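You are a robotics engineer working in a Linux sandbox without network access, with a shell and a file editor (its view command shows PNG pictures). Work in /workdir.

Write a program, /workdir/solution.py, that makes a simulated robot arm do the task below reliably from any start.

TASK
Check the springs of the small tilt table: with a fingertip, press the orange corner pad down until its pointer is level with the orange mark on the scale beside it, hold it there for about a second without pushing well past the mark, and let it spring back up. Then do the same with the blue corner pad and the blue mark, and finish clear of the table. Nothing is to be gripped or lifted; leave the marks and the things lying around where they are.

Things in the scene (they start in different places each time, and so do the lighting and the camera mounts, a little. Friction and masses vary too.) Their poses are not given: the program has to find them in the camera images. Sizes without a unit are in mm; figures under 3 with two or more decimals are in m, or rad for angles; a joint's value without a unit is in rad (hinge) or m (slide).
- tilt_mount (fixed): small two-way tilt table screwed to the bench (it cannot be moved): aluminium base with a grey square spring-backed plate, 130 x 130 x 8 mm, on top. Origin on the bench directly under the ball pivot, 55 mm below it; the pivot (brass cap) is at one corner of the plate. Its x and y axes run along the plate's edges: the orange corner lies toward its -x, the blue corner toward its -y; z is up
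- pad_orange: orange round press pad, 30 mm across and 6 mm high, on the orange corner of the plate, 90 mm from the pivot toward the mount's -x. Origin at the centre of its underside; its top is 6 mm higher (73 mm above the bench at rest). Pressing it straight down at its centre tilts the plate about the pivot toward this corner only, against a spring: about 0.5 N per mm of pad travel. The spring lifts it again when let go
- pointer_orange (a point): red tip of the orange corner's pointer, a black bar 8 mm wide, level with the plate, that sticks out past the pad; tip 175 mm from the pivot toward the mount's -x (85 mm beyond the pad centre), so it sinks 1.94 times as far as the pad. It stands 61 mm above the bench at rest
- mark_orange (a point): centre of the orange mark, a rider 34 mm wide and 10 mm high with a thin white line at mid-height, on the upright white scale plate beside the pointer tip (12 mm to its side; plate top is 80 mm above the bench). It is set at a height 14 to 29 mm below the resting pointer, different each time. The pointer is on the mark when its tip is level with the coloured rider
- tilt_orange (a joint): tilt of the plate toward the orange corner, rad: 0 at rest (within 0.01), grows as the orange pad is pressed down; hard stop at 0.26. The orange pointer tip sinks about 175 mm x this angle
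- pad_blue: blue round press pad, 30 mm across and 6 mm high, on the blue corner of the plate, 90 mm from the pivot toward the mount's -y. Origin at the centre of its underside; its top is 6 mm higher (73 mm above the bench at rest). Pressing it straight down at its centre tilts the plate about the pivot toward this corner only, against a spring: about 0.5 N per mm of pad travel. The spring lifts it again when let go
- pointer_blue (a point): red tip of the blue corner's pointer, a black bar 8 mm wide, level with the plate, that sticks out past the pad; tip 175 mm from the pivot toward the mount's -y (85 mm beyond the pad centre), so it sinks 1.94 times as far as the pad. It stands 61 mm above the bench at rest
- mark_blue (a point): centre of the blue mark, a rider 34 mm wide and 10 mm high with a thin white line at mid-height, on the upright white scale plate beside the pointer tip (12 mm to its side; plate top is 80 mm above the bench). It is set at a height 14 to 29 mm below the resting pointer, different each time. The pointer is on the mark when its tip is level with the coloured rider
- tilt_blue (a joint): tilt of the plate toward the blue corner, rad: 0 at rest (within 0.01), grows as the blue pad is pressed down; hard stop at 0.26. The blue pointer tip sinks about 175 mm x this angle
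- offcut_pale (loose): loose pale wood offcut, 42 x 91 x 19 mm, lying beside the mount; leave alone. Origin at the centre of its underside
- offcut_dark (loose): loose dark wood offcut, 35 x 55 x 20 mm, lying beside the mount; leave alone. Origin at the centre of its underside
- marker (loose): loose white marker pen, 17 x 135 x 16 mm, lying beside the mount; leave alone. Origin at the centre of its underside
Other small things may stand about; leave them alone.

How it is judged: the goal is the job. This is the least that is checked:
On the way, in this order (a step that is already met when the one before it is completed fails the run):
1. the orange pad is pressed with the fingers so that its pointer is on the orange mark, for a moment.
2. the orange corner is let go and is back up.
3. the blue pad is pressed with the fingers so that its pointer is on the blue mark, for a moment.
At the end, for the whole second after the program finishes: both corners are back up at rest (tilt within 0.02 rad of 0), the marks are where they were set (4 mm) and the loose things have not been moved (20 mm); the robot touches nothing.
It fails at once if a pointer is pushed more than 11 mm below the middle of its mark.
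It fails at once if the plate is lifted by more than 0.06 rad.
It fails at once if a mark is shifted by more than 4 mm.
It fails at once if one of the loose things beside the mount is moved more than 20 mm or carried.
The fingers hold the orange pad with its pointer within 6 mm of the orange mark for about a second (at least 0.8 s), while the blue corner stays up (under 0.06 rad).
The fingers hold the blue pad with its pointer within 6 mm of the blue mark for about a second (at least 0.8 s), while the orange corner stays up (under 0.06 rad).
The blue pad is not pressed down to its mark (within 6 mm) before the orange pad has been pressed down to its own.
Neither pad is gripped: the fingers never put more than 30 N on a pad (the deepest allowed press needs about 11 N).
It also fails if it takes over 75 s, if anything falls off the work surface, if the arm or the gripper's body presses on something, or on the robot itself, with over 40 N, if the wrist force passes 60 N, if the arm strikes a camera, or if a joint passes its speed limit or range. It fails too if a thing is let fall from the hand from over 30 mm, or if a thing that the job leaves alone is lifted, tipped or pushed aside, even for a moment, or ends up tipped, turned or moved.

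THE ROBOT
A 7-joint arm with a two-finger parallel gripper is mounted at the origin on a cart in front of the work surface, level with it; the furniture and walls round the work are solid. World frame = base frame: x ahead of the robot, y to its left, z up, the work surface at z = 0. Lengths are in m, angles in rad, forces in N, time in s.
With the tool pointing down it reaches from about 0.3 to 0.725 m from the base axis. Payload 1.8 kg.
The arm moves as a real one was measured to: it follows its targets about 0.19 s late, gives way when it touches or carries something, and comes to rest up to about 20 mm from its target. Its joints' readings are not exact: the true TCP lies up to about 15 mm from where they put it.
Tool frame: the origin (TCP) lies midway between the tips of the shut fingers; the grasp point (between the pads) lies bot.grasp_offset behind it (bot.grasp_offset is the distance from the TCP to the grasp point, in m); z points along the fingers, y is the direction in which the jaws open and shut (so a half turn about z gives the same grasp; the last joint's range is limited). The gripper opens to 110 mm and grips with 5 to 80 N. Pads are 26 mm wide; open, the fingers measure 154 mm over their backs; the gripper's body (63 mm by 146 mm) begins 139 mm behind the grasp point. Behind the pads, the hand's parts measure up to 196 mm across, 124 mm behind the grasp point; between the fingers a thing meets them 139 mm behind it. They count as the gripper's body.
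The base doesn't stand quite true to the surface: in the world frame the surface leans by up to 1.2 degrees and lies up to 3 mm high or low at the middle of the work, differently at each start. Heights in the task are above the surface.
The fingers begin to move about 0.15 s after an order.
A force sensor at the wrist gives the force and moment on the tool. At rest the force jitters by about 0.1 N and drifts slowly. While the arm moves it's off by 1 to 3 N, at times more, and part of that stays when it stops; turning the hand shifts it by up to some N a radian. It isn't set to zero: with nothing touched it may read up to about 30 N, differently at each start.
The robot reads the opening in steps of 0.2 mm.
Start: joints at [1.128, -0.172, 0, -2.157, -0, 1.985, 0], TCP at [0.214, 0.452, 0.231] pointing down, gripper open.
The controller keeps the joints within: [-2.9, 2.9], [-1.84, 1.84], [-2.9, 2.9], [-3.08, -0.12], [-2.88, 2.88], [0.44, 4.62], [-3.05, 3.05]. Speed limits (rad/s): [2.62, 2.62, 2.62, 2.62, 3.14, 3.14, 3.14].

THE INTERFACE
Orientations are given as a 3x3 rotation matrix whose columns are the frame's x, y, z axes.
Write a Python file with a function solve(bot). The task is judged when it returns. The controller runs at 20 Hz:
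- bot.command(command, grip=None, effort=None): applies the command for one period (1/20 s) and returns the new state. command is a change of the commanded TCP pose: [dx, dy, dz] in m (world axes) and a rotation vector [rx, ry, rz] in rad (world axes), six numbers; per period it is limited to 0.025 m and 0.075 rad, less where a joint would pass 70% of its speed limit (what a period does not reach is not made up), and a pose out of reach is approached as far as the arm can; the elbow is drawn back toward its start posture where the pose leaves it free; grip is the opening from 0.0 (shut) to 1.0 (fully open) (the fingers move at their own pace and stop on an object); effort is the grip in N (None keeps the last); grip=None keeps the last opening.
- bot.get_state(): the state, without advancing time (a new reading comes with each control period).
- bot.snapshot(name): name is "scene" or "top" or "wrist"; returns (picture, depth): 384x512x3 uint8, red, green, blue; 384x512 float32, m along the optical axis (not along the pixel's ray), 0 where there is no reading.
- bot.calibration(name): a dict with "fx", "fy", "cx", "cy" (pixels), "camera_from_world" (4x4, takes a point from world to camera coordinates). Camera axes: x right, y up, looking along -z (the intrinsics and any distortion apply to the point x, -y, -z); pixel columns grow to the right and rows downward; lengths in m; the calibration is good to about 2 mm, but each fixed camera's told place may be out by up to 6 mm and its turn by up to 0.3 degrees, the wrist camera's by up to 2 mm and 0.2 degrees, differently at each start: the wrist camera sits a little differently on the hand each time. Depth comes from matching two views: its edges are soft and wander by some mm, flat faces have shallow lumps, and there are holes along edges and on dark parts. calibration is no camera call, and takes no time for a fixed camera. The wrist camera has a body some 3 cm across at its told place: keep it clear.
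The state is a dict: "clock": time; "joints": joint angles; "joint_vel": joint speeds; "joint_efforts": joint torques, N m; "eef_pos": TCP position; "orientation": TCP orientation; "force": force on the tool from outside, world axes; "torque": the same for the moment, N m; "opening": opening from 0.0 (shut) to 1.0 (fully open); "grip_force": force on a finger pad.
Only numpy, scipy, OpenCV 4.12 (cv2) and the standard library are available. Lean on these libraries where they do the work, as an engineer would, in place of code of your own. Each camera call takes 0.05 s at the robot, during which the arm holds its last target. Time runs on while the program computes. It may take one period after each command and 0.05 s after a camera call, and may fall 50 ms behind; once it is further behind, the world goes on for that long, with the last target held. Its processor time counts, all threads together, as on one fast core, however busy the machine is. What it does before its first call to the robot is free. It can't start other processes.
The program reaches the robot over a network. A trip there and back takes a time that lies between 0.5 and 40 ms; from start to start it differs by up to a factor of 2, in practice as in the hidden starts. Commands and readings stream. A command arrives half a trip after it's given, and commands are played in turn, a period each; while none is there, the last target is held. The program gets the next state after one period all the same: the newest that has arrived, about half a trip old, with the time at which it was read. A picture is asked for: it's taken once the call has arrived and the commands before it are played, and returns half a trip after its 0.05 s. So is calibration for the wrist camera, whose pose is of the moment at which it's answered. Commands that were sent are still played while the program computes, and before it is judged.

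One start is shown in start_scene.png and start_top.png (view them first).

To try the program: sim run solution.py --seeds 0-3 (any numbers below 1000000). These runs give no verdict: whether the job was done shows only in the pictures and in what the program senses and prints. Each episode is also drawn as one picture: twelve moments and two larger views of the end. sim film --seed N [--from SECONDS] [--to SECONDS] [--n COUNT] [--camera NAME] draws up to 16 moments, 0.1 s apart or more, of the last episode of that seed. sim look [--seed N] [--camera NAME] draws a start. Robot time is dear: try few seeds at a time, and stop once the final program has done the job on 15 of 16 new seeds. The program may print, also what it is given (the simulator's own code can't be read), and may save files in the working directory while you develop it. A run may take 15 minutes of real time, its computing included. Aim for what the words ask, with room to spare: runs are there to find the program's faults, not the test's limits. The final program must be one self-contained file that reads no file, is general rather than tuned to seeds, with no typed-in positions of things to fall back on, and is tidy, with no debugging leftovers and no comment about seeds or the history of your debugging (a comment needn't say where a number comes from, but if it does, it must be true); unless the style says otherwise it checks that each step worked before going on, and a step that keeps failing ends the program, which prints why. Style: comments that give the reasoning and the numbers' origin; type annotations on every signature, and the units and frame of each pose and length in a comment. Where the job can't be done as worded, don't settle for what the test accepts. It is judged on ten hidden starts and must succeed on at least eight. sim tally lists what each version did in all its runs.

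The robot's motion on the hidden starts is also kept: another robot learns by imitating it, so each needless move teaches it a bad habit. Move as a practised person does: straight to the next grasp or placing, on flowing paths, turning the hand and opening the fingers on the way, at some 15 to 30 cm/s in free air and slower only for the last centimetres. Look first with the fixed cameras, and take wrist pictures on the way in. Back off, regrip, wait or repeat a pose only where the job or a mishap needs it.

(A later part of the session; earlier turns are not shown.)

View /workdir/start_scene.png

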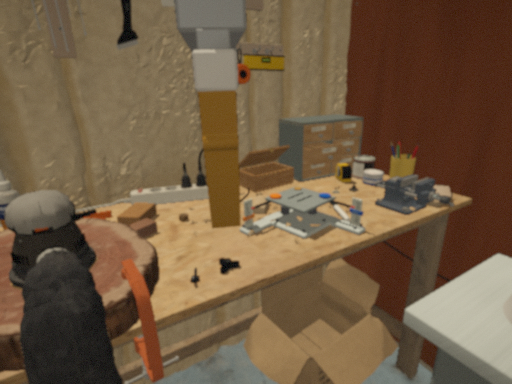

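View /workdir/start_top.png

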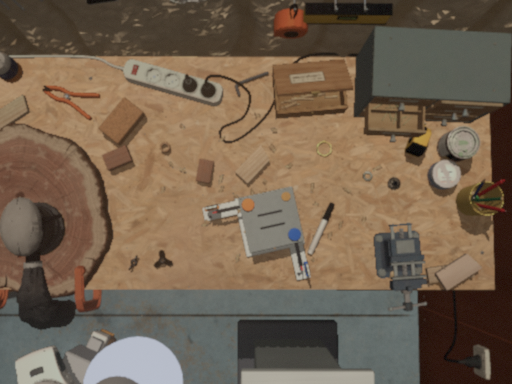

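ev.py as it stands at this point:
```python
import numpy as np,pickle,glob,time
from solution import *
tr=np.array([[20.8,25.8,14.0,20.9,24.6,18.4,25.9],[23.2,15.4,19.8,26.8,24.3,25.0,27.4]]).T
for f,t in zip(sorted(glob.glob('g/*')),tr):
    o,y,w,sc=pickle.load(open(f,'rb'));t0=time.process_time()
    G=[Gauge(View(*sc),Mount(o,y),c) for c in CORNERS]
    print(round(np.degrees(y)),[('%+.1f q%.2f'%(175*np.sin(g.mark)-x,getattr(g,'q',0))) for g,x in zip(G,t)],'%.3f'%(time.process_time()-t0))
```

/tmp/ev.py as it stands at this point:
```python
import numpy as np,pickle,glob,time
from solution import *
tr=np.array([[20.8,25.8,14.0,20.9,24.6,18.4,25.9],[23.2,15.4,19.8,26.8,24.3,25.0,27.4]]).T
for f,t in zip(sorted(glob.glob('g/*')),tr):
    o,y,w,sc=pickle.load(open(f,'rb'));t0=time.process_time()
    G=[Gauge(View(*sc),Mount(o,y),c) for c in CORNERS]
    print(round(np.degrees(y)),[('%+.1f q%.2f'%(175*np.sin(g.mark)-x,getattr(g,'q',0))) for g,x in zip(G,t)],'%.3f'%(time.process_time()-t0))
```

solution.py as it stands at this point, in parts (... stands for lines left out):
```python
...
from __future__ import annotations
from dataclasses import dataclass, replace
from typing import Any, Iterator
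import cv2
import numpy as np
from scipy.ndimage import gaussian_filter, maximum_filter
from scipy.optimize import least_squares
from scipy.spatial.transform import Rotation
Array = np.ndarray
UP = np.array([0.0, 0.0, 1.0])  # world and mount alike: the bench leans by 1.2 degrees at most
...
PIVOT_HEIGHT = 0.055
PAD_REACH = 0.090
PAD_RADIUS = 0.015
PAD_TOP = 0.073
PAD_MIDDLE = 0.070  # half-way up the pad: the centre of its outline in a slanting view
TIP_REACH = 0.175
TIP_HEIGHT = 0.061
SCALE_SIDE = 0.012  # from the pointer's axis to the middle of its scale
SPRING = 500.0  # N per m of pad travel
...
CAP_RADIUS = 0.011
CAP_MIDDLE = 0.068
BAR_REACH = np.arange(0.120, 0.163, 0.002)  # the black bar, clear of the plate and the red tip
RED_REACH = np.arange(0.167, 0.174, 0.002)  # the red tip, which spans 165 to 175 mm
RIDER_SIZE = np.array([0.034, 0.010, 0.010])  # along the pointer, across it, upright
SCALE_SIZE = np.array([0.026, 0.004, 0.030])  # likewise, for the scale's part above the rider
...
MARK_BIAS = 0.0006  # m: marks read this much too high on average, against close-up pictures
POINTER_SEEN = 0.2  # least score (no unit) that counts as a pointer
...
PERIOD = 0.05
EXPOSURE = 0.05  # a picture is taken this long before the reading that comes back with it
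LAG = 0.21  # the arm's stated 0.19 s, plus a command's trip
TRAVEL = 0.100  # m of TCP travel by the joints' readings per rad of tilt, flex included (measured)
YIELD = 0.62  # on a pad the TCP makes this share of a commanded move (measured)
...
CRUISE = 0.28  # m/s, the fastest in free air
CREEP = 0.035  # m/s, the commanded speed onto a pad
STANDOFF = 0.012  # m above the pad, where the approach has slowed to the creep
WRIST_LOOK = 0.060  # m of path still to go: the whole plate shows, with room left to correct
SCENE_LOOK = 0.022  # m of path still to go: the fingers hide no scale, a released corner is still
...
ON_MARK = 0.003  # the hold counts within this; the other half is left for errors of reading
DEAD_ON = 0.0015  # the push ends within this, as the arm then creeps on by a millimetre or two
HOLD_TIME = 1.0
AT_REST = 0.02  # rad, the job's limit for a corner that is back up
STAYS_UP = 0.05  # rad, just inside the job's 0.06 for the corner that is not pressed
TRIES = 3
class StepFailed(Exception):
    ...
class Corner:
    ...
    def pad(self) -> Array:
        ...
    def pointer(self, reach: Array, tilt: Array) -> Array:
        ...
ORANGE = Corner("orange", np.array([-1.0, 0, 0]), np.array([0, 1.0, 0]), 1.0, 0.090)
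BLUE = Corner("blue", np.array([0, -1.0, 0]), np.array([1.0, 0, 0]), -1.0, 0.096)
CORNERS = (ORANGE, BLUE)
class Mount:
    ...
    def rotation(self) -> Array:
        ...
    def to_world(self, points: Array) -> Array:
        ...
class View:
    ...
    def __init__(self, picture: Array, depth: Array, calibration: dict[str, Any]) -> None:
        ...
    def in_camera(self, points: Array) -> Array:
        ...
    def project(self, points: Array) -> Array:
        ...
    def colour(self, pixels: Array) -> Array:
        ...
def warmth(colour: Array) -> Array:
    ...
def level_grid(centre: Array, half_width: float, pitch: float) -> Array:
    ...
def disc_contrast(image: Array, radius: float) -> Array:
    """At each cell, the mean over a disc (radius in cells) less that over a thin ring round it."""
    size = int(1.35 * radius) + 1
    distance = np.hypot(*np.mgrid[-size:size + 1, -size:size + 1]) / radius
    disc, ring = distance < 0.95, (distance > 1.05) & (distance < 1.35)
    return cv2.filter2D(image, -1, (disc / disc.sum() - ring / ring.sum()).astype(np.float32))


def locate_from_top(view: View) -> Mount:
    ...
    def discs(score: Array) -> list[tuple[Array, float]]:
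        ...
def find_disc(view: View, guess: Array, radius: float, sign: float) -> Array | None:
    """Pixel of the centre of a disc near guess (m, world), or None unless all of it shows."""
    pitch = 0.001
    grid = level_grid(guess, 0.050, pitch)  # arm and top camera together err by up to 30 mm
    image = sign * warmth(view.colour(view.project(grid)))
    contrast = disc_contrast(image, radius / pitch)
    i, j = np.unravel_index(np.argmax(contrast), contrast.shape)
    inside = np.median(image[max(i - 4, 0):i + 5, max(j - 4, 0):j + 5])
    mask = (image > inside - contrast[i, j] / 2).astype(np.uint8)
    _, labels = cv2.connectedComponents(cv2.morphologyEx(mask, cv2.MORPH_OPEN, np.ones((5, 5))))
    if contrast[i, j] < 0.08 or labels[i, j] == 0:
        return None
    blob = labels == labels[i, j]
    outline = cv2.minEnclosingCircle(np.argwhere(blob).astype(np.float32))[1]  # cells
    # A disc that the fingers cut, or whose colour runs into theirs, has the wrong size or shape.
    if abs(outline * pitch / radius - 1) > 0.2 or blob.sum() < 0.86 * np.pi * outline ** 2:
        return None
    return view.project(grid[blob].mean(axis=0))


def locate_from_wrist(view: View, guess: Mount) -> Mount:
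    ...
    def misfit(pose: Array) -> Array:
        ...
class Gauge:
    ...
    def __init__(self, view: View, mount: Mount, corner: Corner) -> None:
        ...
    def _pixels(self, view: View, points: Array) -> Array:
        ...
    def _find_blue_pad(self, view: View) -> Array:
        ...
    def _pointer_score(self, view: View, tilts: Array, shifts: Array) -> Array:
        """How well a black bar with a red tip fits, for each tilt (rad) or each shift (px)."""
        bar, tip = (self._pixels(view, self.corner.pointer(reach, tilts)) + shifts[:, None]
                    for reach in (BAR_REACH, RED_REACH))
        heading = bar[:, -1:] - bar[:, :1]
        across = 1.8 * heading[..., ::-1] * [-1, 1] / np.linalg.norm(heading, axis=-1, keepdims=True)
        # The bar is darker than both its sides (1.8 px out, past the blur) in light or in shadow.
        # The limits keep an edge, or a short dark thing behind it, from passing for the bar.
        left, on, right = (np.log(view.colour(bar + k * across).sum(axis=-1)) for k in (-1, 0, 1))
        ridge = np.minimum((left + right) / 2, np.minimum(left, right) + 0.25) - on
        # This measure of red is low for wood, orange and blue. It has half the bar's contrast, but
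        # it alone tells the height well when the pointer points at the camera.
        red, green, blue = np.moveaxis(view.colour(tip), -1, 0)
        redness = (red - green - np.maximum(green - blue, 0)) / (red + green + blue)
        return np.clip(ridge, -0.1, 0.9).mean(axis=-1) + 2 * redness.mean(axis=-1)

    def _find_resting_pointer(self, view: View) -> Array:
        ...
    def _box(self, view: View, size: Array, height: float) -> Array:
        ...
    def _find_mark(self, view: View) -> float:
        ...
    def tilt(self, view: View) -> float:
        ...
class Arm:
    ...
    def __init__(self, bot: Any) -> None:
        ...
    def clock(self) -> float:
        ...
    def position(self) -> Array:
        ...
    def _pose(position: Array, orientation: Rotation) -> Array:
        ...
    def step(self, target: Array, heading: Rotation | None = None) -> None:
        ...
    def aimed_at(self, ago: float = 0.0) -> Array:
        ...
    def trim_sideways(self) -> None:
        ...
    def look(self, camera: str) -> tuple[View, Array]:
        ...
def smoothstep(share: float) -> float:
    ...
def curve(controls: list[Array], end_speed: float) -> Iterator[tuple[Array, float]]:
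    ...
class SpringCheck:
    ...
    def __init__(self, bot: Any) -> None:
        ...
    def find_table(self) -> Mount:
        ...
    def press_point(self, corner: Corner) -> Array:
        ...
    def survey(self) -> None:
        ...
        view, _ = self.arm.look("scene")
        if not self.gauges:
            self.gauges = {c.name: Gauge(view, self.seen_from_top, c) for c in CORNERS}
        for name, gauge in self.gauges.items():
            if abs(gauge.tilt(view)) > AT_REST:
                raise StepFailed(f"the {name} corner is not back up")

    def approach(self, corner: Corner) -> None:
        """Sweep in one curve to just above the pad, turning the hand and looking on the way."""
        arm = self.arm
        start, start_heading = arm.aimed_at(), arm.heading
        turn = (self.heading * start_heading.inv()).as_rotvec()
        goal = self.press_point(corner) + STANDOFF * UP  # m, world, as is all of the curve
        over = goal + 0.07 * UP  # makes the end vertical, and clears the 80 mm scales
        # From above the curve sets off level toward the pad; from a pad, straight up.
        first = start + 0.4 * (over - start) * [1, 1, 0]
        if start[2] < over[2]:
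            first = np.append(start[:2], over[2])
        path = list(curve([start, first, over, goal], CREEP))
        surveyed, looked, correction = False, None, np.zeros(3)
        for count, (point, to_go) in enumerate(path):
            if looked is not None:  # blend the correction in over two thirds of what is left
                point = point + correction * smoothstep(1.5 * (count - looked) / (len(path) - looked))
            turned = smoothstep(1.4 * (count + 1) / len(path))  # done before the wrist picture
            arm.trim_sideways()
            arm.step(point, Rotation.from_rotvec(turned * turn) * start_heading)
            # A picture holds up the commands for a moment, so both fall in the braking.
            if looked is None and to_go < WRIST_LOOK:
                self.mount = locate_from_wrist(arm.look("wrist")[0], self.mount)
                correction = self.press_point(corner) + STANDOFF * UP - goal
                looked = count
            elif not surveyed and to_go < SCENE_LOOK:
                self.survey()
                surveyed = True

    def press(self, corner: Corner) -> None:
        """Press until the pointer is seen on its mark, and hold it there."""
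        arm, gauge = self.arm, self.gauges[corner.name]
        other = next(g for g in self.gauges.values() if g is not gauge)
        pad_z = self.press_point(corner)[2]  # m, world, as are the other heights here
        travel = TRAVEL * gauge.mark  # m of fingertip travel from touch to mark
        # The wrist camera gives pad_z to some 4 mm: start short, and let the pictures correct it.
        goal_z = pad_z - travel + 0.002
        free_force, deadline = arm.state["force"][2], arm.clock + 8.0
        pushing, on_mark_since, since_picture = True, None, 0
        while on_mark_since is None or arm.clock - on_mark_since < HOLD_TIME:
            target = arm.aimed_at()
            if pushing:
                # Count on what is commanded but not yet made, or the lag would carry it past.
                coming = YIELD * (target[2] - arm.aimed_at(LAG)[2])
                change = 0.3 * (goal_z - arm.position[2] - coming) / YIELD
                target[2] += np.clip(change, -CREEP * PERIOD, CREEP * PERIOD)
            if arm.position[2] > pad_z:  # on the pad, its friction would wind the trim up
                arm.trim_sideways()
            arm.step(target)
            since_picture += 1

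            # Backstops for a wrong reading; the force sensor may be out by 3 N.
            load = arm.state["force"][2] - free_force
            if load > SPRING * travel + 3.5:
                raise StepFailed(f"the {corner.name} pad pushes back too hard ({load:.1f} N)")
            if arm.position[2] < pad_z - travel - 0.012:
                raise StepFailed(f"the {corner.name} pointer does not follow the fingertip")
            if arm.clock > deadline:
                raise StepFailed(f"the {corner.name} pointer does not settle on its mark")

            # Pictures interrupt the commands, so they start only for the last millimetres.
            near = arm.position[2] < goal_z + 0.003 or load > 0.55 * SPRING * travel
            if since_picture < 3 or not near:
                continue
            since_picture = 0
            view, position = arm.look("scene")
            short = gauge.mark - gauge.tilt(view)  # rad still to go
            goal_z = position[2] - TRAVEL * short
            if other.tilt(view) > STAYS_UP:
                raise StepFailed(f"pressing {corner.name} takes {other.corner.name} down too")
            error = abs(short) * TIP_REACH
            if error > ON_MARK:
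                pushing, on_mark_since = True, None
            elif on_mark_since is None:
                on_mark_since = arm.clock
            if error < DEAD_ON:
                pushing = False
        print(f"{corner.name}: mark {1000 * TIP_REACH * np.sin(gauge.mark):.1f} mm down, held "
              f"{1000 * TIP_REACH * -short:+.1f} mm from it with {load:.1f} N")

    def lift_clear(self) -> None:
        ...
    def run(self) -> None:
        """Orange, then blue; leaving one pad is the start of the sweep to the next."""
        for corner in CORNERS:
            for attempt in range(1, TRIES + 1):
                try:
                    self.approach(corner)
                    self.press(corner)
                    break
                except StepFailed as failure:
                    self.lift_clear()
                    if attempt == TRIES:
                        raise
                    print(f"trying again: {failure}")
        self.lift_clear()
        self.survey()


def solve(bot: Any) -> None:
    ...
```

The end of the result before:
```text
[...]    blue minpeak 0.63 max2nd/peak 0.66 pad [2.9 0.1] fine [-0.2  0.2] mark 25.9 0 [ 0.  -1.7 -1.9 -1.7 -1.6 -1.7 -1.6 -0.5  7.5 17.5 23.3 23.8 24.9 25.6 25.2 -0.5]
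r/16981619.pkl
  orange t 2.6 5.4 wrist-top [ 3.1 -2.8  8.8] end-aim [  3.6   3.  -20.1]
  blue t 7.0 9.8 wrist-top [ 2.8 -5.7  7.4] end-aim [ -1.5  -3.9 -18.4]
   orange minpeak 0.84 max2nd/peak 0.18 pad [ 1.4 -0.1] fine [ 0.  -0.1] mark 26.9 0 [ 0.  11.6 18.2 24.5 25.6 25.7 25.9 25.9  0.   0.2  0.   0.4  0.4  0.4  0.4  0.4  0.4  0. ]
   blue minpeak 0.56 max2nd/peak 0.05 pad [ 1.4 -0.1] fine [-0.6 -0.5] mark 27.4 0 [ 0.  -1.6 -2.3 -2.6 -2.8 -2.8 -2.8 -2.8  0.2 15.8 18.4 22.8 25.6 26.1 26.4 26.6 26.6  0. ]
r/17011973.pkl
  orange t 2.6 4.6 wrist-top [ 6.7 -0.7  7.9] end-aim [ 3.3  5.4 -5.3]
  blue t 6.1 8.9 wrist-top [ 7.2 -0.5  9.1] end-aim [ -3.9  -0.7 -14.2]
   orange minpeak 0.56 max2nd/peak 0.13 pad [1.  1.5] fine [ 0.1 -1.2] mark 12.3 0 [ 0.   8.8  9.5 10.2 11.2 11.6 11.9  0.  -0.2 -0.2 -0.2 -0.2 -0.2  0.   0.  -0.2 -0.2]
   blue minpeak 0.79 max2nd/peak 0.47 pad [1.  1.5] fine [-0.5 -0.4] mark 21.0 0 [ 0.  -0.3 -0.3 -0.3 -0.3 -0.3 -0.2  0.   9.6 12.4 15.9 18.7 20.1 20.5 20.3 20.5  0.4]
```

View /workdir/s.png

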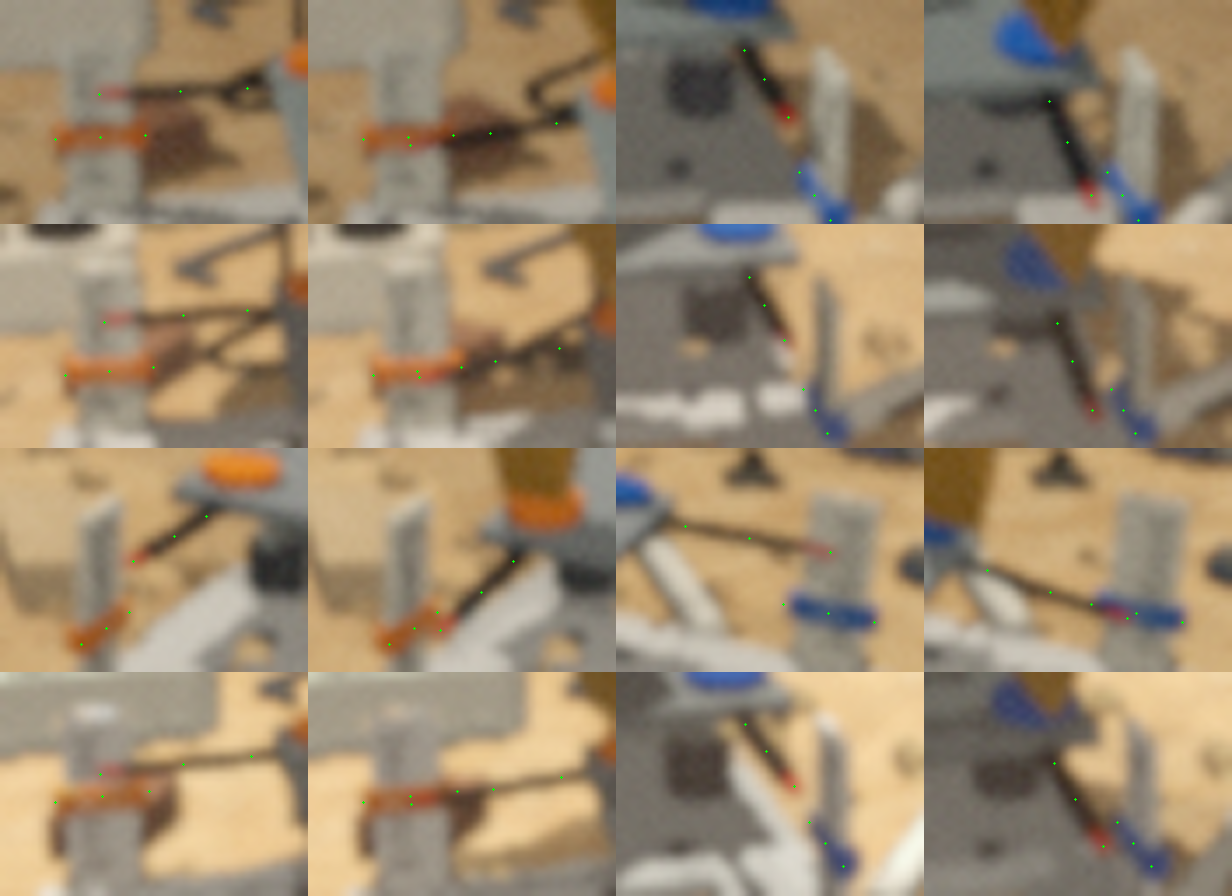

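```bash
cd /workdir; cat > w.py <<'E'
import numpy as np,pickle,glob,cv2,sys
import solution
from solution import *
T=[]
for f in sorted(glob.glob('r/*'))+sorted(glob.glob('r_old/*')):
    L,I,M=pickle.load(open(f,'rb'));V=lambda r:View(r[2] if r[0]=='scene' else cv2.imdecode(r[2],1),r[3],r[4])
    m=locate_from_top(V(I[0]))
    for r in I:
        if r[0]!='wrist':continue
        v=V(r);res=[find_disc(v,m.to_world(p),ra,s) for p,ra,s in((ORANGE.pad(),.015,1),(BLUE.pad(),.015,-1),(CAP_MIDDLE*UP,.011,1))]
        print(f,[x is not None for x in res])
        if res[0] is None or res[2] is None:T.append(v.picture.astype('u1'))
        try:m=locate_from_wrist(v,m)
        except StepFailed as e:print(e)
if T:cv2.imwrite('t.png',cv2.resize(np.hstack(T),None,fx=2,fy=2)[...,::-1])
E
python3 w.py
```

View /workdir/t.png

```text
r/16897395.pkl [True, True, True]
r/16897395.pkl [True, False, False]
the wrist camera shows too little of the plate
r/16897395.pkl [True, False, True]
r/16927344.pkl [True, True, True]
r/16927344.pkl [True, False, True]
r/16981619.pkl [True, True, True]
r/16981619.pkl [True, False, True]
r/17011973.pkl [True, True, True]
r/17011973.pkl [True, False, True]
r_old/16359565.pkl [True, True, True]
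r_old/16359565.pkl [True, False, True]
r_old/16361564.pkl [True, True, True]
r_old/16361564.pkl [True, False, True]
r_old/16362114.pkl [True, True, True]
r_old/16362114.pkl [True, False, True]
r_old/16362955.pkl [True, True, True]
r_old/16362955.pkl [True, False, True]
r_old/16385423.pkl [True, True, True]
r_old/16385423.pkl [True, False, True]
r_old/16399965.pkl [True, True, True]
r_old/16399965.pkl [True, False, True]
```

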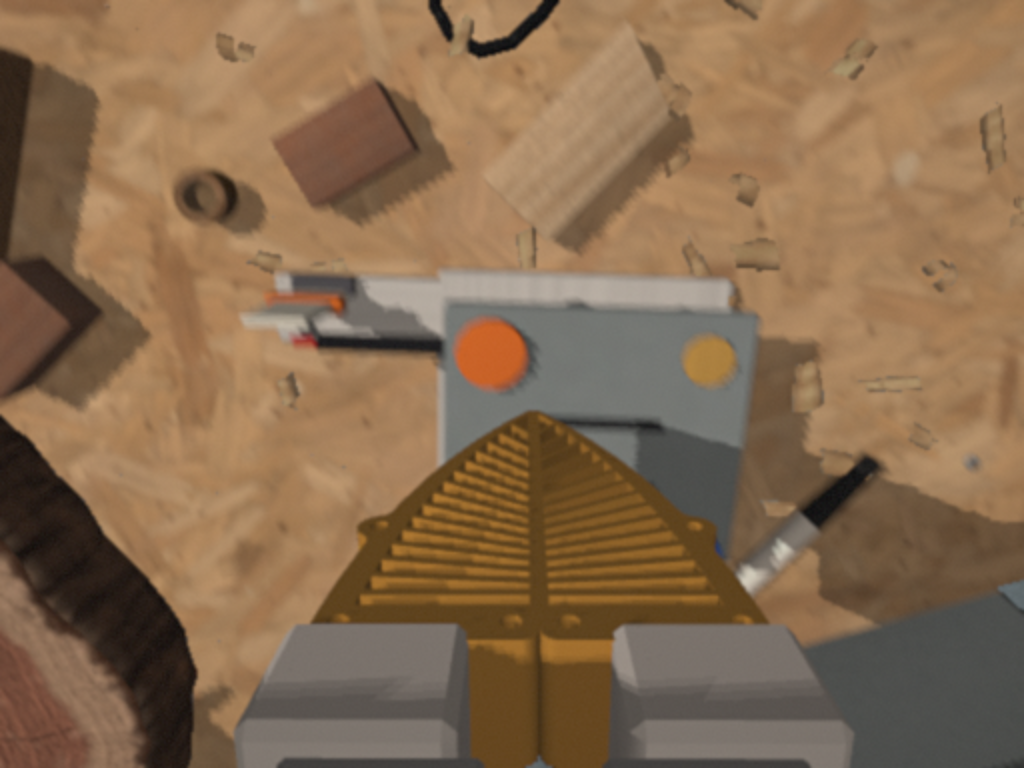

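```bash
cd /workdir; sed 's/^    if contrast\[i, j\] < 0.08/    print("   ij",i,j,"c %.2f"%contrast[i,j],end=" ")\n&/; s/^    # A disc that the fingers/    print("size %.2f round %.2f"%(outline*pitch\/radius,blob.sum()\/np.pi\/outline**2))\n&/' solution.py > /tmp/solution.py; cp w.py /tmp; python3 /tmp/w.py | grep -v "^the" | awk 'NR%1==0' | head -90 | cut -c1-100 | paste - - - - | cut -c1-200
cat > tl.py <<'E'
import numpy as np,pickle,glob,cv2,sys
from solution import *
def mk(lin,wcos,w):
    def sc(self,view,tilts,shifts):
        bar, tip = (self._pixels(view, self.corner.pointer(reach, tilts)) + shifts[:, None] for reach in (BAR_REACH, RED_REACH))
        h = bar[:, -1:] - bar[:, :1];h/=np.linalg.norm(h, axis=-1, keepdims=True)
        across = 1.8 * h[..., ::-1] * [-1, 1]
        left, on, right = (np.log(view.colour(bar + k * across).sum(axis=-1)) for k in (-1, 0, 1))
        ridge = np.minimum((left + right) / 2, np.minimum(left, right) + 0.25) - on
        red, green, blue = np.moveaxis(view.colour(tip), -1, 0);s=red+green+blue
        redness = (red - green - np.maximum(green - blue, 0)) / (s.mean()*.85 if lin else s)
        return np.clip(ridge, -0.1, 0.9).mean(axis=-1)*abs(h[...,0].mean())**wcos + w * redness.mean(axis=-1)
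    return sc
D=[pickle.load(open(f,'rb')) for f in sorted(glob.glob('r/*'))+sorted(glob.glob('r_old/*'))]
for cfg in((0,0,2),(1,0,2),(0,2,2),(1,2,2),(1,2,1),(1,0,0.5)):
    Gauge._pointer_score=mk(*cfg);out=[];ff=[]
    for L,I,M in D:
        V=lambda r:View(r[2] if r[0]=='scene' else cv2.imdecode(r[2],1),r[3],r[4])
        m=locate_from_top(V(I[0]));S=[r for r in I if r[0]=='scene'];G=[Gauge(V(S[0]),m,c) for c in CORNERS]
        o=[]
        for k,g in enumerate(G):
            h=[r for r in S if r[1]<=M[k][2]+.01][-1];o.append(175*(g.tilt(V(h))-g.mark))
        out.append(o)
    print(cfg,np.array(out).T.round(1).tolist())
E
python3 tl.py
```

```text
   ij 69 48 c 0.44 size 0.99 round 0.97	   ij 67 51 c 0.42 size 1.00 round 0.94	   ij 66 48 c 0.27 size 0.98 round 0.99	r/16897395.pkl [True, True, True]
   ij 69 48 c 0.44 size 0.99 round 0.97	   ij 67 51 c 0.42 size 1.00 round 0.94	   ij 66 48 c 0.27 size 0.98 round 0.99	   ij 45 51 c 0.43 size 0.99 round 0.99
   ij 0 55 c 0.14 size 2.38 round 0.26	   ij 0 100 c 0.25 size 0.76 round 0.47	r/16897395.pkl [True, False, False]	   ij 45 51 c 0.43 size 0.99 round 0.99
   ij 0 55 c 0.14 size 2.38 round 0.26	   ij 0 100 c 0.25 size 0.76 round 0.47	   ij 50 50 c 0.45 size 1.00 round 0.97	   ij 51 47 c 0.44 size 0.98 round 0.83
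   ij 50 49 c 0.28 size 0.98 round 1.00	r/16897395.pkl [True, False, True]	   ij 50 50 c 0.45 size 1.00 round 0.97	   ij 51 47 c 0.44 size 0.98 round 0.83
   ij 50 49 c 0.28 size 0.98 round 1.00	   ij 60 40 c 0.40 size 1.03 round 0.99	   ij 56 44 c 0.38 size 1.02 round 0.95	   ij 56 39 c 0.26 size 1.03 round 0.97
r/16927344.pkl [True, True, True]	   ij 60 40 c 0.40 size 1.03 round 0.99	   ij 56 44 c 0.38 size 1.02 round 0.95	   ij 56 39 c 0.26 size 1.03 round 0.97
   ij 44 52 c 0.41 size 1.00 round 0.98	   ij 0 79 c 0.17 size 0.97 round 0.32	   ij 44 50 c 0.24 size 1.00 round 0.98	r/16927344.pkl [True, False, True]
   ij 44 52 c 0.41 size 1.00 round 0.98	   ij 0 79 c 0.17 size 0.97 round 0.32	   ij 44 50 c 0.24 size 1.00 round 0.98	   ij 55 47 c 0.41 size 1.02 round 0.98
   ij 50 44 c 0.41 size 1.05 round 0.94	   ij 54 41 c 0.26 size 1.05 round 0.95	r/16981619.pkl [True, True, True]	   ij 55 47 c 0.41 size 1.02 round 0.98
   ij 50 44 c 0.41 size 1.05 round 0.94	   ij 54 41 c 0.26 size 1.05 round 0.95	   ij 50 47 c 0.39 size 0.98 round 0.95	   ij 0 25 c 0.14 size 1.47 round 0.50
   ij 50 47 c 0.25 size 0.95 round 0.99	r/16981619.pkl [True, False, True]	   ij 50 47 c 0.39 size 0.98 round 0.95	   ij 0 25 c 0.14 size 1.47 round 0.50
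   ij 50 47 c 0.25 size 0.95 round 0.99	   ij 59 48 c 0.41 size 1.02 round 0.99	   ij 55 50 c 0.44 size 1.02 round 0.97	   ij 56 46 c 0.25 size 1.02 round 0.99
r/17011973.pkl [True, True, True]	   ij 59 48 c 0.41 size 1.02 round 0.99	   ij 55 50 c 0.44 size 1.02 round 0.97	   ij 56 46 c 0.25 size 1.02 round 0.99
   ij 50 50 c 0.43 size 0.99 round 1.00	   ij 0 82 c 0.16 size 2.07 round 0.24	   ij 50 50 c 0.27 size 0.98 round 1.00	r/17011973.pkl [True, False, True]
   ij 50 50 c 0.43 size 0.99 round 1.00	   ij 0 82 c 0.16 size 2.07 round 0.24	   ij 50 50 c 0.27 size 0.98 round 1.00	   ij 61 53 c 0.42 size 1.01 round 0.98
   ij 58 55 c 0.42 size 1.01 round 0.95	   ij 58 51 c 0.26 size 0.99 round 0.99	r_old/16359565.pkl [True, True, True]	   ij 61 53 c 0.42 size 1.01 round 0.98
   ij 58 55 c 0.42 size 1.01 round 0.95	   ij 58 51 c 0.26 size 0.99 round 0.99	   ij 51 50 c 0.42 size 1.01 round 0.99	   ij 0 49 c 0.16 size 2.12 round 0.33
   ij 51 50 c 0.24 size 0.98 round 0.98	r_old/16359565.pkl [True, False, True]	   ij 51 50 c 0.42 size 1.01 round 0.99	   ij 0 49 c 0.16 size 2.12 round 0.33
   ij 51 50 c 0.24 size 0.98 round 0.98	   ij 67 46 c 0.34 size 1.02 round 0.98	   ij 61 45 c 0.37 size 1.02 round 0.98	   ij 64 43 c 0.23 size 1.02 round 0.97
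r_old/16361564.pkl [True, True, True]	   ij 67 46 c 0.34 size 1.02 round 0.98	   ij 61 45 c 0.37 size 1.02 round 0.98	   ij 64 43 c 0.23 size 1.02 round 0.97
   ij 51 49 c 0.37 size 0.99 round 0.97	   ij 0 54 c 0.18 size 2.26 round 0.23	   ij 51 50 c 0.24 size 0.98 round 0.95	r_old/16361564.pkl [True, False, True]
   ij 51 49 c 0.37 size 0.99 round 0.97	   ij 0 54 c 0.18 size 2.26 round 0.23		
(0, 0, 2) [[-0.4, -1.2, -1.0, -0.4, -0.8, -1.4, -2.0, -2.1, -1.1, -1.7], [-0.2, -0.7, -0.8, -0.5, -0.6, -2.1, -1.4, -1.6, -2.9, -1.2]]
(1, 0, 2) [[-0.2, -1.2, -0.6, -0.1, -0.7, -1.1, -1.8, -1.3, -1.0, -1.3], [0.9, 0.5, -0.6, -0.1, -0.2, -2.0, -0.9, -1.0, -2.6, -1.0]]
(0, 2, 2) [[-0.4, -1.2, -1.2, -0.4, -0.8, -1.4, -2.1, -2.3, -1.1, -2.0], [0.2, -0.8, -1.0, -1.2, -0.6, -2.3, -1.6, -1.6, -3.5, -1.2]]
(1, 2, 2) [[-0.2, -1.2, -0.8, -0.1, -0.7, -1.2, -1.8, -1.5, -1.0, -1.5], [1.6, 0.8, -0.6, -0.3, -0.4, -2.1, -0.9, -1.0, -2.8, -1.2]]
Traceback (most recent call last):
  File "/workdir/tl.py", line 19, in <module>
    m=locate_from_top(V(I[0]));S=[r for r in I if r[0]=='scene'];G=[Gauge(V(S[0]),m,c) for c in CORNERS]
                                                                    ~~~~~^^^^^^^^^^^^^
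  File "/workdir/solution.py", line 266, in __init__
    self.shift = self.shift + self._find_resting_pointer(view)
                              ~~~~~~~~~~~~~~~~~~~~~~~~~~^^^^^^
  File "/workdir/solution.py", line 305, in _find_resting_pointer
    raise StepFailed(f"the scene camera does not show the {self.corner.name} pointer")
solution.StepFailed: the scene camera does not show the blue pointer
```

```bash
cd /workdir; python3 - <<'E'
s=open('solution.py').read()
def rep(a,b):
    global s
    assert s.count(a)==1,a
    s=s.replace(a,b)
rep("""    return cv2.filter2D(image, -1, (disc / disc.sum() - ring / ring.sum()).astype(np.float32))
""","""    contrast = cv2.filter2D(image, -1, (disc / disc.sum() - ring / ring.sum()).astype(np.float32))
    return np.pad(contrast[size:-size, size:-size], size)  # zero where the ring leaves the image
""")
rep("level_grid(guess, 0.050, pitch)  # arm and top camera together err by up to 30 mm","level_grid(guess, 0.055, pitch)  # disc and ring, plus 30 mm for arm and camera errors")
rep("""        across = 1.8 * heading[..., ::-1] * [-1, 1] / np.linalg.norm(heading, axis=-1, keepdims=True)
""","""        heading /= np.linalg.norm(heading, axis=-1, keepdims=True)
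        across = 1.8 * heading[..., ::-1] * [-1, 1]
""")
rep("""        # This measure of red is low for wood, orange and blue. It has half the bar's contrast, but
        # it alone tells the height well when the pointer points at the camera.
""","""        # The red tip tells the height where the bar points at the camera. This measure of red is
        # low for wood, orange and blue; its weight brings it near the bar's in strength.
""")
rep("/ (red + green + blue)\n","/ np.mean(red + green + blue)\n")
rep("+ 2 * redness","+ 2.4 * redness")
a=s.index("    def approach(");b=s.index("    def press(")
s=s[:a]+'''    def approach(self, corner: Corner, aim: bool) -> None:
        """Sweep in one curve to just above the pad, turning the hand and looking on the way.

        With aim, a wrist picture corrects the table's pose. One picture serves for both pads.
        """
        arm = self.arm
        start, start_heading = arm.aimed_at(), arm.heading
        turn = (self.heading * start_heading.inv()).as_rotvec()
        goal = self.press_point(corner) + STANDOFF * UP  # m, world, as is all of the curve
        # This control point makes the end vertical. To aim, the hand comes in higher, so that the
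        # fingers leave the plate in view and clear the 80 mm scales whatever the arm's error.
        over = goal + (0.07 if aim else 0.045) * UP
        if start[2] < over[2]:  # off a pad: straight up first, so as not to drag on it
            first = np.append(start[:2], over[2])
        else:  # from above: set off level, toward the pad
            first = start + 0.4 * (over - start) * [1, 1, 0]
        path = list(curve([start, first, over, goal], CREEP))
        # A picture holds up the commands for a moment, so both fall in the braking.
        wrist_step, scene_step = (sum(to_go >= mark for _, to_go in path)
                                  for mark in (WRIST_LOOK, SCENE_LOOK))
        correction = np.zeros(3)  # m, world; blended in over two thirds of the steps left
        for step, (point, _) in enumerate(path):
            corrected = smoothstep(1.5 * (step - wrist_step) / (len(path) - wrist_step))
            turned = smoothstep(1.4 * (step + 1) / len(path))  # done before the wrist picture
            arm.trim_sideways()
            arm.step(point + corrected * correction,
                     Rotation.from_rotvec(turned * turn) * start_heading)
            if aim and step == wrist_step:
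                self.mount = locate_from_wrist(arm.look("wrist")[0], self.mount)
                correction = self.press_point(corner) + STANDOFF * UP - goal
            if step == scene_step:
                self.survey()

'''+s[b:]
rep("self.approach(corner)","self.approach(corner, aim=corner is ORANGE or attempt > 1)")
open('solution.py','w').write(s)
E
python3 w.py | sort | uniq -c | awk '{print $3,$4,$5}' | sort | uniq -c; python3 ev.py; awk 'length>100' solution.py; sed -n '20,75p;345,620p' solution.py
```

```text
     10 [True, False, True]
     10 [True, True, True]
-90 ['+0.8 q0.00', '-2.4 q0.00'] 0.048
-69 ['+0.6 q0.00', '-0.5 q0.00'] 0.026
-108 ['-1.7 q0.00', '+0.3 q0.00'] 0.026
-111 ['-0.2 q0.00', '+0.5 q0.00'] 0.025
-114 ['-0.5 q0.00', '-0.6 q0.00'] 0.026
-108 ['+0.3 q0.00', '+0.4 q0.00'] 0.025
-63 ['+0.5 q0.00', '-0.1 q0.00'] 0.026
from scipy.optimize import least_squares
from scipy.spatial.transform import Rotation

Array = np.ndarray
UP = np.array([0.0, 0.0, 1.0])  # world and mount alike: the bench leans by 1.2 degrees at most

# The table, from the task sheet (m; heights above the bench, reaches out from the pivot).
PIVOT_HEIGHT = 0.055
PAD_REACH = 0.090
PAD_RADIUS = 0.015
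PAD_TOP = 0.073
PAD_MIDDLE = 0.070  # half-way up the pad: the centre of its outline in a slanting view
TIP_REACH = 0.175
TIP_HEIGHT = 0.061
SCALE_SIDE = 0.012  # from the pointer's axis to the middle of its scale
SPRING = 500.0  # N per m of pad travel
# The table, as measured in wrist pictures (m).
CAP_RADIUS = 0.011
CAP_MIDDLE = 0.068
BAR_REACH = np.arange(0.120, 0.163, 0.002)  # the black bar, clear of the plate and the red tip
RED_REACH = np.arange(0.167, 0.174, 0.002)  # the red tip, which spans 165 to 175 mm
RIDER_SIZE = np.array([0.034, 0.010, 0.010])  # along the pointer, across it, upright
SCALE_SIZE = np.array([0.026, 0.004, 0.030])  # likewise, for the scale's part above the rider

# Reading the scales.
MARK_BIAS = 0.0006  # m: marks read this much too high on average, against close-up pictures
POINTER_SEEN = 0.2  # least score (no unit) that counts as a pointer

# The arm.
PERIOD = 0.05
EXPOSURE = 0.05  # a picture is taken this long before the reading that comes back with it
LAG = 0.21  # the arm's stated 0.19 s, plus a command's trip
TRAVEL = 0.100  # m of TCP travel by the joints' readings per rad of tilt, flex included (measured)
YIELD = 0.62  # on a pad the TCP makes this share of a commanded move (measured)

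# The motion.
CRUISE = 0.28  # m/s, the fastest in free air
CREEP = 0.035  # m/s, the commanded speed onto a pad
STANDOFF = 0.012  # m above the pad, where the approach has slowed to the creep
WRIST_LOOK = 0.060  # m of path still to go: the whole plate shows, with room left to correct
SCENE_LOOK = 0.022  # m of path still to go: the fingers hide no scale, a released corner is still

# The press. Pointer errors are m at the tip; the job allows 6 mm either side of the mark.
ON_MARK = 0.003  # the hold counts within this; the other half is left for errors of reading
DEAD_ON = 0.0015  # the push ends within this, as the arm then creeps on by a millimetre or two
HOLD_TIME = 1.0
AT_REST = 0.02  # rad, the job's limit for a corner that is back up
STAYS_UP = 0.05  # rad, just inside the job's 0.06 for the corner that is not pressed
TRIES = 3


class StepFailed(Exception):
    """A step did not work; the message says why."""


@dataclass(frozen=True)
        return float(np.arcsin(drop / TIP_REACH))

    def tilt(self, view: View) -> float:
        """The corner's tilt (rad) in a picture."""
        tilts = np.arange(-0.06, 0.26, 0.001)  # from lifted to the hard stop
        score = gaussian_filter(self._pointer_score(view, tilts, np.zeros((1, 2))), 5)
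        if score.max() < POINTER_SEEN:
            raise StepFailed(f"the {self.corner.name} pointer is lost from view")
        return float(tilts[np.argmax(score)])


# ---------------------------------------------------------------------------------------------
# The arm


class Arm:
    """The robot, with a record of its commanded pose and of where the TCP has been."""

    def __init__(self, bot: Any) -> None:
        self.bot = bot
        wrist = bot.calibration("wrist")
        self.state = bot.get_state()
        self.target = self.state["eef_pos"].copy()  # m, world: commanded TCP position
        self.heading = Rotation.from_matrix(self.state["orientation"])  # commanded, world
        self.trim = np.zeros(3)  # m, world: added to targets to offset joint friction
        self.sent = [(self.clock, self.target)]  # (time, m in world): targets without the trim
        self.calibrations = {"top": bot.calibration("top"), "scene": bot.calibration("scene"),
                             "wrist": wrist}
        # Worked out once at rest, so that pictures on the move need no second call (4x4, m).
        self.camera_from_tool = wrist["camera_from_world"] @ self._pose(self.position, self.heading)

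    @property
    def clock(self) -> float:
        """Time of the newest reading."""
        return self.state["clock"]

    @property
    def position(self) -> Array:
        """TCP position by the joints' readings (m, world)."""
        return self.state["eef_pos"]

    @staticmethod
    def _pose(position: Array, orientation: Rotation) -> Array:
        """The 4x4 world-from-tool transform (m)."""
        pose = np.eye(4)
        pose[:3, :3], pose[:3, 3] = orientation.as_matrix(), position
        return pose

    def step(self, target: Array, heading: Rotation | None = None) -> None:
        """Command a TCP position (m, world) and orientation for a period, with the fingers shut."""
        heading = self.heading if heading is None else heading
        turn = (heading * self.heading.inv()).as_rotvec()
        self.state = self.bot.command([*(target + self.trim - self.target), *turn], grip=0.0)
        self.target, self.heading = target + self.trim, heading
        self.sent.append((self.clock, target))

    def aimed_at(self, ago: float = 0.0) -> Array:
        """The target (m, world, without the trim) of some time ago."""
        times, targets = zip(*self.sent[-20:])
        return np.array([np.interp(self.clock - ago, times, axis) for axis in np.array(targets).T])

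    def trim_sideways(self) -> None:
        """Take up the 5 mm or so by which friction leaves the TCP short of its path."""
        due = self.aimed_at(LAG)
        if np.linalg.norm((self.aimed_at() - due)[:2]) < 0.08 * LAG:  # faster, the lag blurs it
            self.trim[:2] += 2.5 * PERIOD * (due - self.position)[:2]  # 2.5/s is stable at this lag
            self.trim = np.clip(self.trim, -0.02, 0.02)

    def look(self, camera: str) -> tuple[View, Array]:
        """Take a picture; also give the TCP position (m, world) at the moment it was taken."""
        before = self.bot.get_state()
        picture, depth = self.bot.snapshot(camera)
        self.state = after = self.bot.get_state()
        self.sent.append((self.clock, self.sent[-1][1]))
        share = 1 - EXPOSURE / max(after["clock"] - before["clock"], EXPOSURE)
        position = before["eef_pos"] + share * (after["eef_pos"] - before["eef_pos"])
        calibration = dict(self.calibrations[camera])
        if camera == "wrist":
            ends = Rotation.from_matrix([before["orientation"], after["orientation"]])
            pose = self._pose(position, ends.mean([1 - share, share]))
            calibration["camera_from_world"] = self.camera_from_tool @ np.linalg.inv(pose)
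        return View(picture, depth, calibration), position


def smoothstep(share: float) -> float:
    """Rise from 0 to 1 with no jump in speed at either end."""
    share = min(max(share, 0.0), 1.0)
    return share * share * (3 - 2 * share)


def curve(controls: list[Array], end_speed: float) -> Iterator[tuple[Array, float]]:
    """One point a period along a cubic Bezier (m, world), each with the length (m) still to go.

    The speed rises from rest to CRUISE at most, and falls to end_speed (m/s).
    """
    s = np.linspace(0, 1, 200)[:, None]
    weights = ((1 - s) ** 3, 3 * s * (1 - s) ** 2, 3 * s ** 2 * (1 - s), s ** 3)
    points = sum(weight * control for weight, control in zip(weights, controls))
    lengths = np.append(0, np.cumsum(np.linalg.norm(np.diff(points, axis=0), axis=1)))
    done = speed = 0.0
    while done < lengths[-1]:
        # Speeding up at 0.6 m/s2 lets a pressed pad follow the fingertip; braking at 0.25 m/s2
        # leaves time to take in the wrist picture's correction.
        braking = np.sqrt(end_speed ** 2 + 2 * 0.25 * (lengths[-1] - done))
        speed = min(speed + 0.6 * PERIOD, CRUISE, braking)
        done = min(done + speed * PERIOD, lengths[-1])
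        yield np.array([np.interp(done, lengths, axis) for axis in points.T]), lengths[-1] - done


# ---------------------------------------------------------------------------------------------
# The job


class SpringCheck:
    """The two presses, and what has been learnt about the table on the way."""

    def __init__(self, bot: Any) -> None:
        self.arm = Arm(bot)
        self.seen_from_top = self.find_table()  # anchors the scene camera's readings
        self.mount = self.seen_from_top  # where the arm's own readings put the table
        self.gauges: dict[str, Gauge] = {}
        # Tool down with its x, the fingertip's edge, along the mount's y (world frame); of the two
        # ways round, the one nearer the start heading.
        down = Rotation.from_euler("x", np.pi)
        self.heading = min(
            (Rotation.from_rotvec((self.mount.yaw + turn) * UP) * down
             for turn in (np.pi / 2, -np.pi / 2)),
            key=lambda heading: (heading * self.arm.heading.inv()).magnitude())

    def find_table(self) -> Mount:
        """The table's pose from the top camera, with a fresh picture if one is not enough."""
        for _ in range(TRIES - 1):
            try:
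                return locate_from_top(self.arm.look("top")[0])
            except StepFailed as failure:
                print(f"looking again: {failure}")
        return locate_from_top(self.arm.look("top")[0])

    def press_point(self, corner: Corner) -> Array:
        """Where the TCP meets the resting pad (m, world)."""
        return self.mount.to_world(corner.aim * corner.out + PAD_TOP * UP)

    def survey(self) -> None:
        """With the hand off the plate: read the marks once, later check both corners are up."""
        view, _ = self.arm.look("scene")
        if not self.gauges:
            self.gauges = {c.name: Gauge(view, self.seen_from_top, c) for c in CORNERS}
        for name, gauge in self.gauges.items():
            if abs(gauge.tilt(view)) > AT_REST:
                raise StepFailed(f"the {name} corner is not back up")

    def approach(self, corner: Corner, aim: bool) -> None:
        """Sweep in one curve to just above the pad, turning the hand and looking on the way.

        With aim, a wrist picture corrects the table's pose. One picture serves for both pads.
        """
        arm = self.arm
        start, start_heading = arm.aimed_at(), arm.heading
        turn = (self.heading * start_heading.inv()).as_rotvec()
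        goal = self.press_point(corner) + STANDOFF * UP  # m, world, as is all of the curve
        # This control point makes the end vertical. To aim, the hand comes in higher, so that the
        # fingers leave the plate in view and clear the 80 mm scales whatever the arm's error.
        over = goal + (0.07 if aim else 0.045) * UP
        if start[2] < over[2]:  # off a pad: straight up first, so as not to drag on it
            first = np.append(start[:2], over[2])
        else:  # from above: set off level, toward the pad
            first = start + 0.4 * (over - start) * [1, 1, 0]
        path = list(curve([start, first, over, goal], CREEP))
        # A picture holds up the commands for a moment, so both fall in the braking.
        wrist_step, scene_step = (sum(to_go >= mark for _, to_go in path)
                                  for mark in (WRIST_LOOK, SCENE_LOOK))
        correction = np.zeros(3)  # m, world; blended in over two thirds of the steps left
        for step, (point, _) in enumerate(path):
            corrected = smoothstep(1.5 * (step - wrist_step) / (len(path) - wrist_step))
            turned = smoothstep(1.4 * (step + 1) / len(path))  # done before the wrist picture
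            arm.trim_sideways()
            arm.step(point + corrected * correction,
                     Rotation.from_rotvec(turned * turn) * start_heading)
            if aim and step == wrist_step:
                self.mount = locate_from_wrist(arm.look("wrist")[0], self.mount)
                correction = self.press_point(corner) + STANDOFF * UP - goal
            if step == scene_step:
                self.survey()

    def press(self, corner: Corner) -> None:
        """Press until the pointer is seen on its mark, and hold it there."""
        arm, gauge = self.arm, self.gauges[corner.name]
        other = next(g for g in self.gauges.values() if g is not gauge)
        pad_z = self.press_point(corner)[2]  # m, world, as are the other heights here
        travel = TRAVEL * gauge.mark  # m of fingertip travel from touch to mark
        # The wrist camera gives pad_z to some 4 mm: start short, and let the pictures correct it.
        goal_z = pad_z - travel + 0.002
        free_force, deadline = arm.state["force"][2], arm.clock + 8.0
        pushing, on_mark_since, since_picture = True, None, 0
        while on_mark_since is None or arm.clock - on_mark_since < HOLD_TIME:
            target = arm.aimed_at()
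            if pushing:
                # Count on what is commanded but not yet made, or the lag would carry it past.
                coming = YIELD * (target[2] - arm.aimed_at(LAG)[2])
                change = 0.3 * (goal_z - arm.position[2] - coming) / YIELD
                target[2] += np.clip(change, -CREEP * PERIOD, CREEP * PERIOD)
            if arm.position[2] > pad_z:  # on the pad, its friction would wind the trim up
                arm.trim_sideways()
            arm.step(target)
            since_picture += 1

            # Backstops for a wrong reading; the force sensor may be out by 3 N.
            load = arm.state["force"][2] - free_force
            if load > SPRING * travel + 3.5:
                raise StepFailed(f"the {corner.name} pad pushes back too hard ({load:.1f} N)")
            if arm.position[2] < pad_z - travel - 0.012:
                raise StepFailed(f"the {corner.name} pointer does not follow the fingertip")
            if arm.clock > deadline:
                raise StepFailed(f"the {corner.name} pointer does not settle on its mark")

            # Pictures interrupt the commands, so they start only for the last millimetres.
            near = arm.position[2] < goal_z + 0.003 or load > 0.55 * SPRING * travel
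            if since_picture < 3 or not near:
                continue
            since_picture = 0
            view, position = arm.look("scene")
            short = gauge.mark - gauge.tilt(view)  # rad still to go
            goal_z = position[2] - TRAVEL * short
            if other.tilt(view) > STAYS_UP:
                raise StepFailed(f"pressing {corner.name} takes {other.corner.name} down too")
            error = abs(short) * TIP_REACH
            if error > ON_MARK:
                pushing, on_mark_since = True, None
            elif on_mark_since is None:
                on_mark_since = arm.clock
            if error < DEAD_ON:
                pushing = False
        print(f"{corner.name}: mark {1000 * TIP_REACH * np.sin(gauge.mark):.1f} mm down, held "
              f"{1000 * TIP_REACH * -short:+.1f} mm from it with {load:.1f} N")

    def lift_clear(self) -> None:
        """Go straight up to 90 mm above the pads, and let the arm catch up."""
        start = self.arm.aimed_at()
        rise = max(self.mount.origin[2] + PAD_TOP + 0.09 - start[2], 0.0) * UP
        for point, _ in curve([start + rise * k / 3 for k in range(4)], 0.0):
            self.arm.step(point)
        for _ in range(round(LAG / PERIOD)):
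            self.arm.step(start + rise)

    def run(self) -> None:
        """Orange, then blue; leaving one pad is the start of the sweep to the next."""
        for corner in CORNERS:
            for attempt in range(1, TRIES + 1):
                try:
                    self.approach(corner, aim=corner is ORANGE or attempt > 1)
                    self.press(corner)
                    break
                except StepFailed as failure:
                    self.lift_clear()
                    if attempt == TRIES:
                        raise
                    print(f"trying again: {failure}")
        self.lift_clear()
        self.survey()


def solve(bot: Any) -> None:
    """Check both springs, or stop clear of the table and say why not."""
    cv2.setNumThreads(1)  # the patches are small, and all threads' time counts
    try:
        SpringCheck(bot).run()
    except StepFailed as failure:
        print(f"stopped: {failure}")
    else:
        print("both springs checked; both corners are back up")
```

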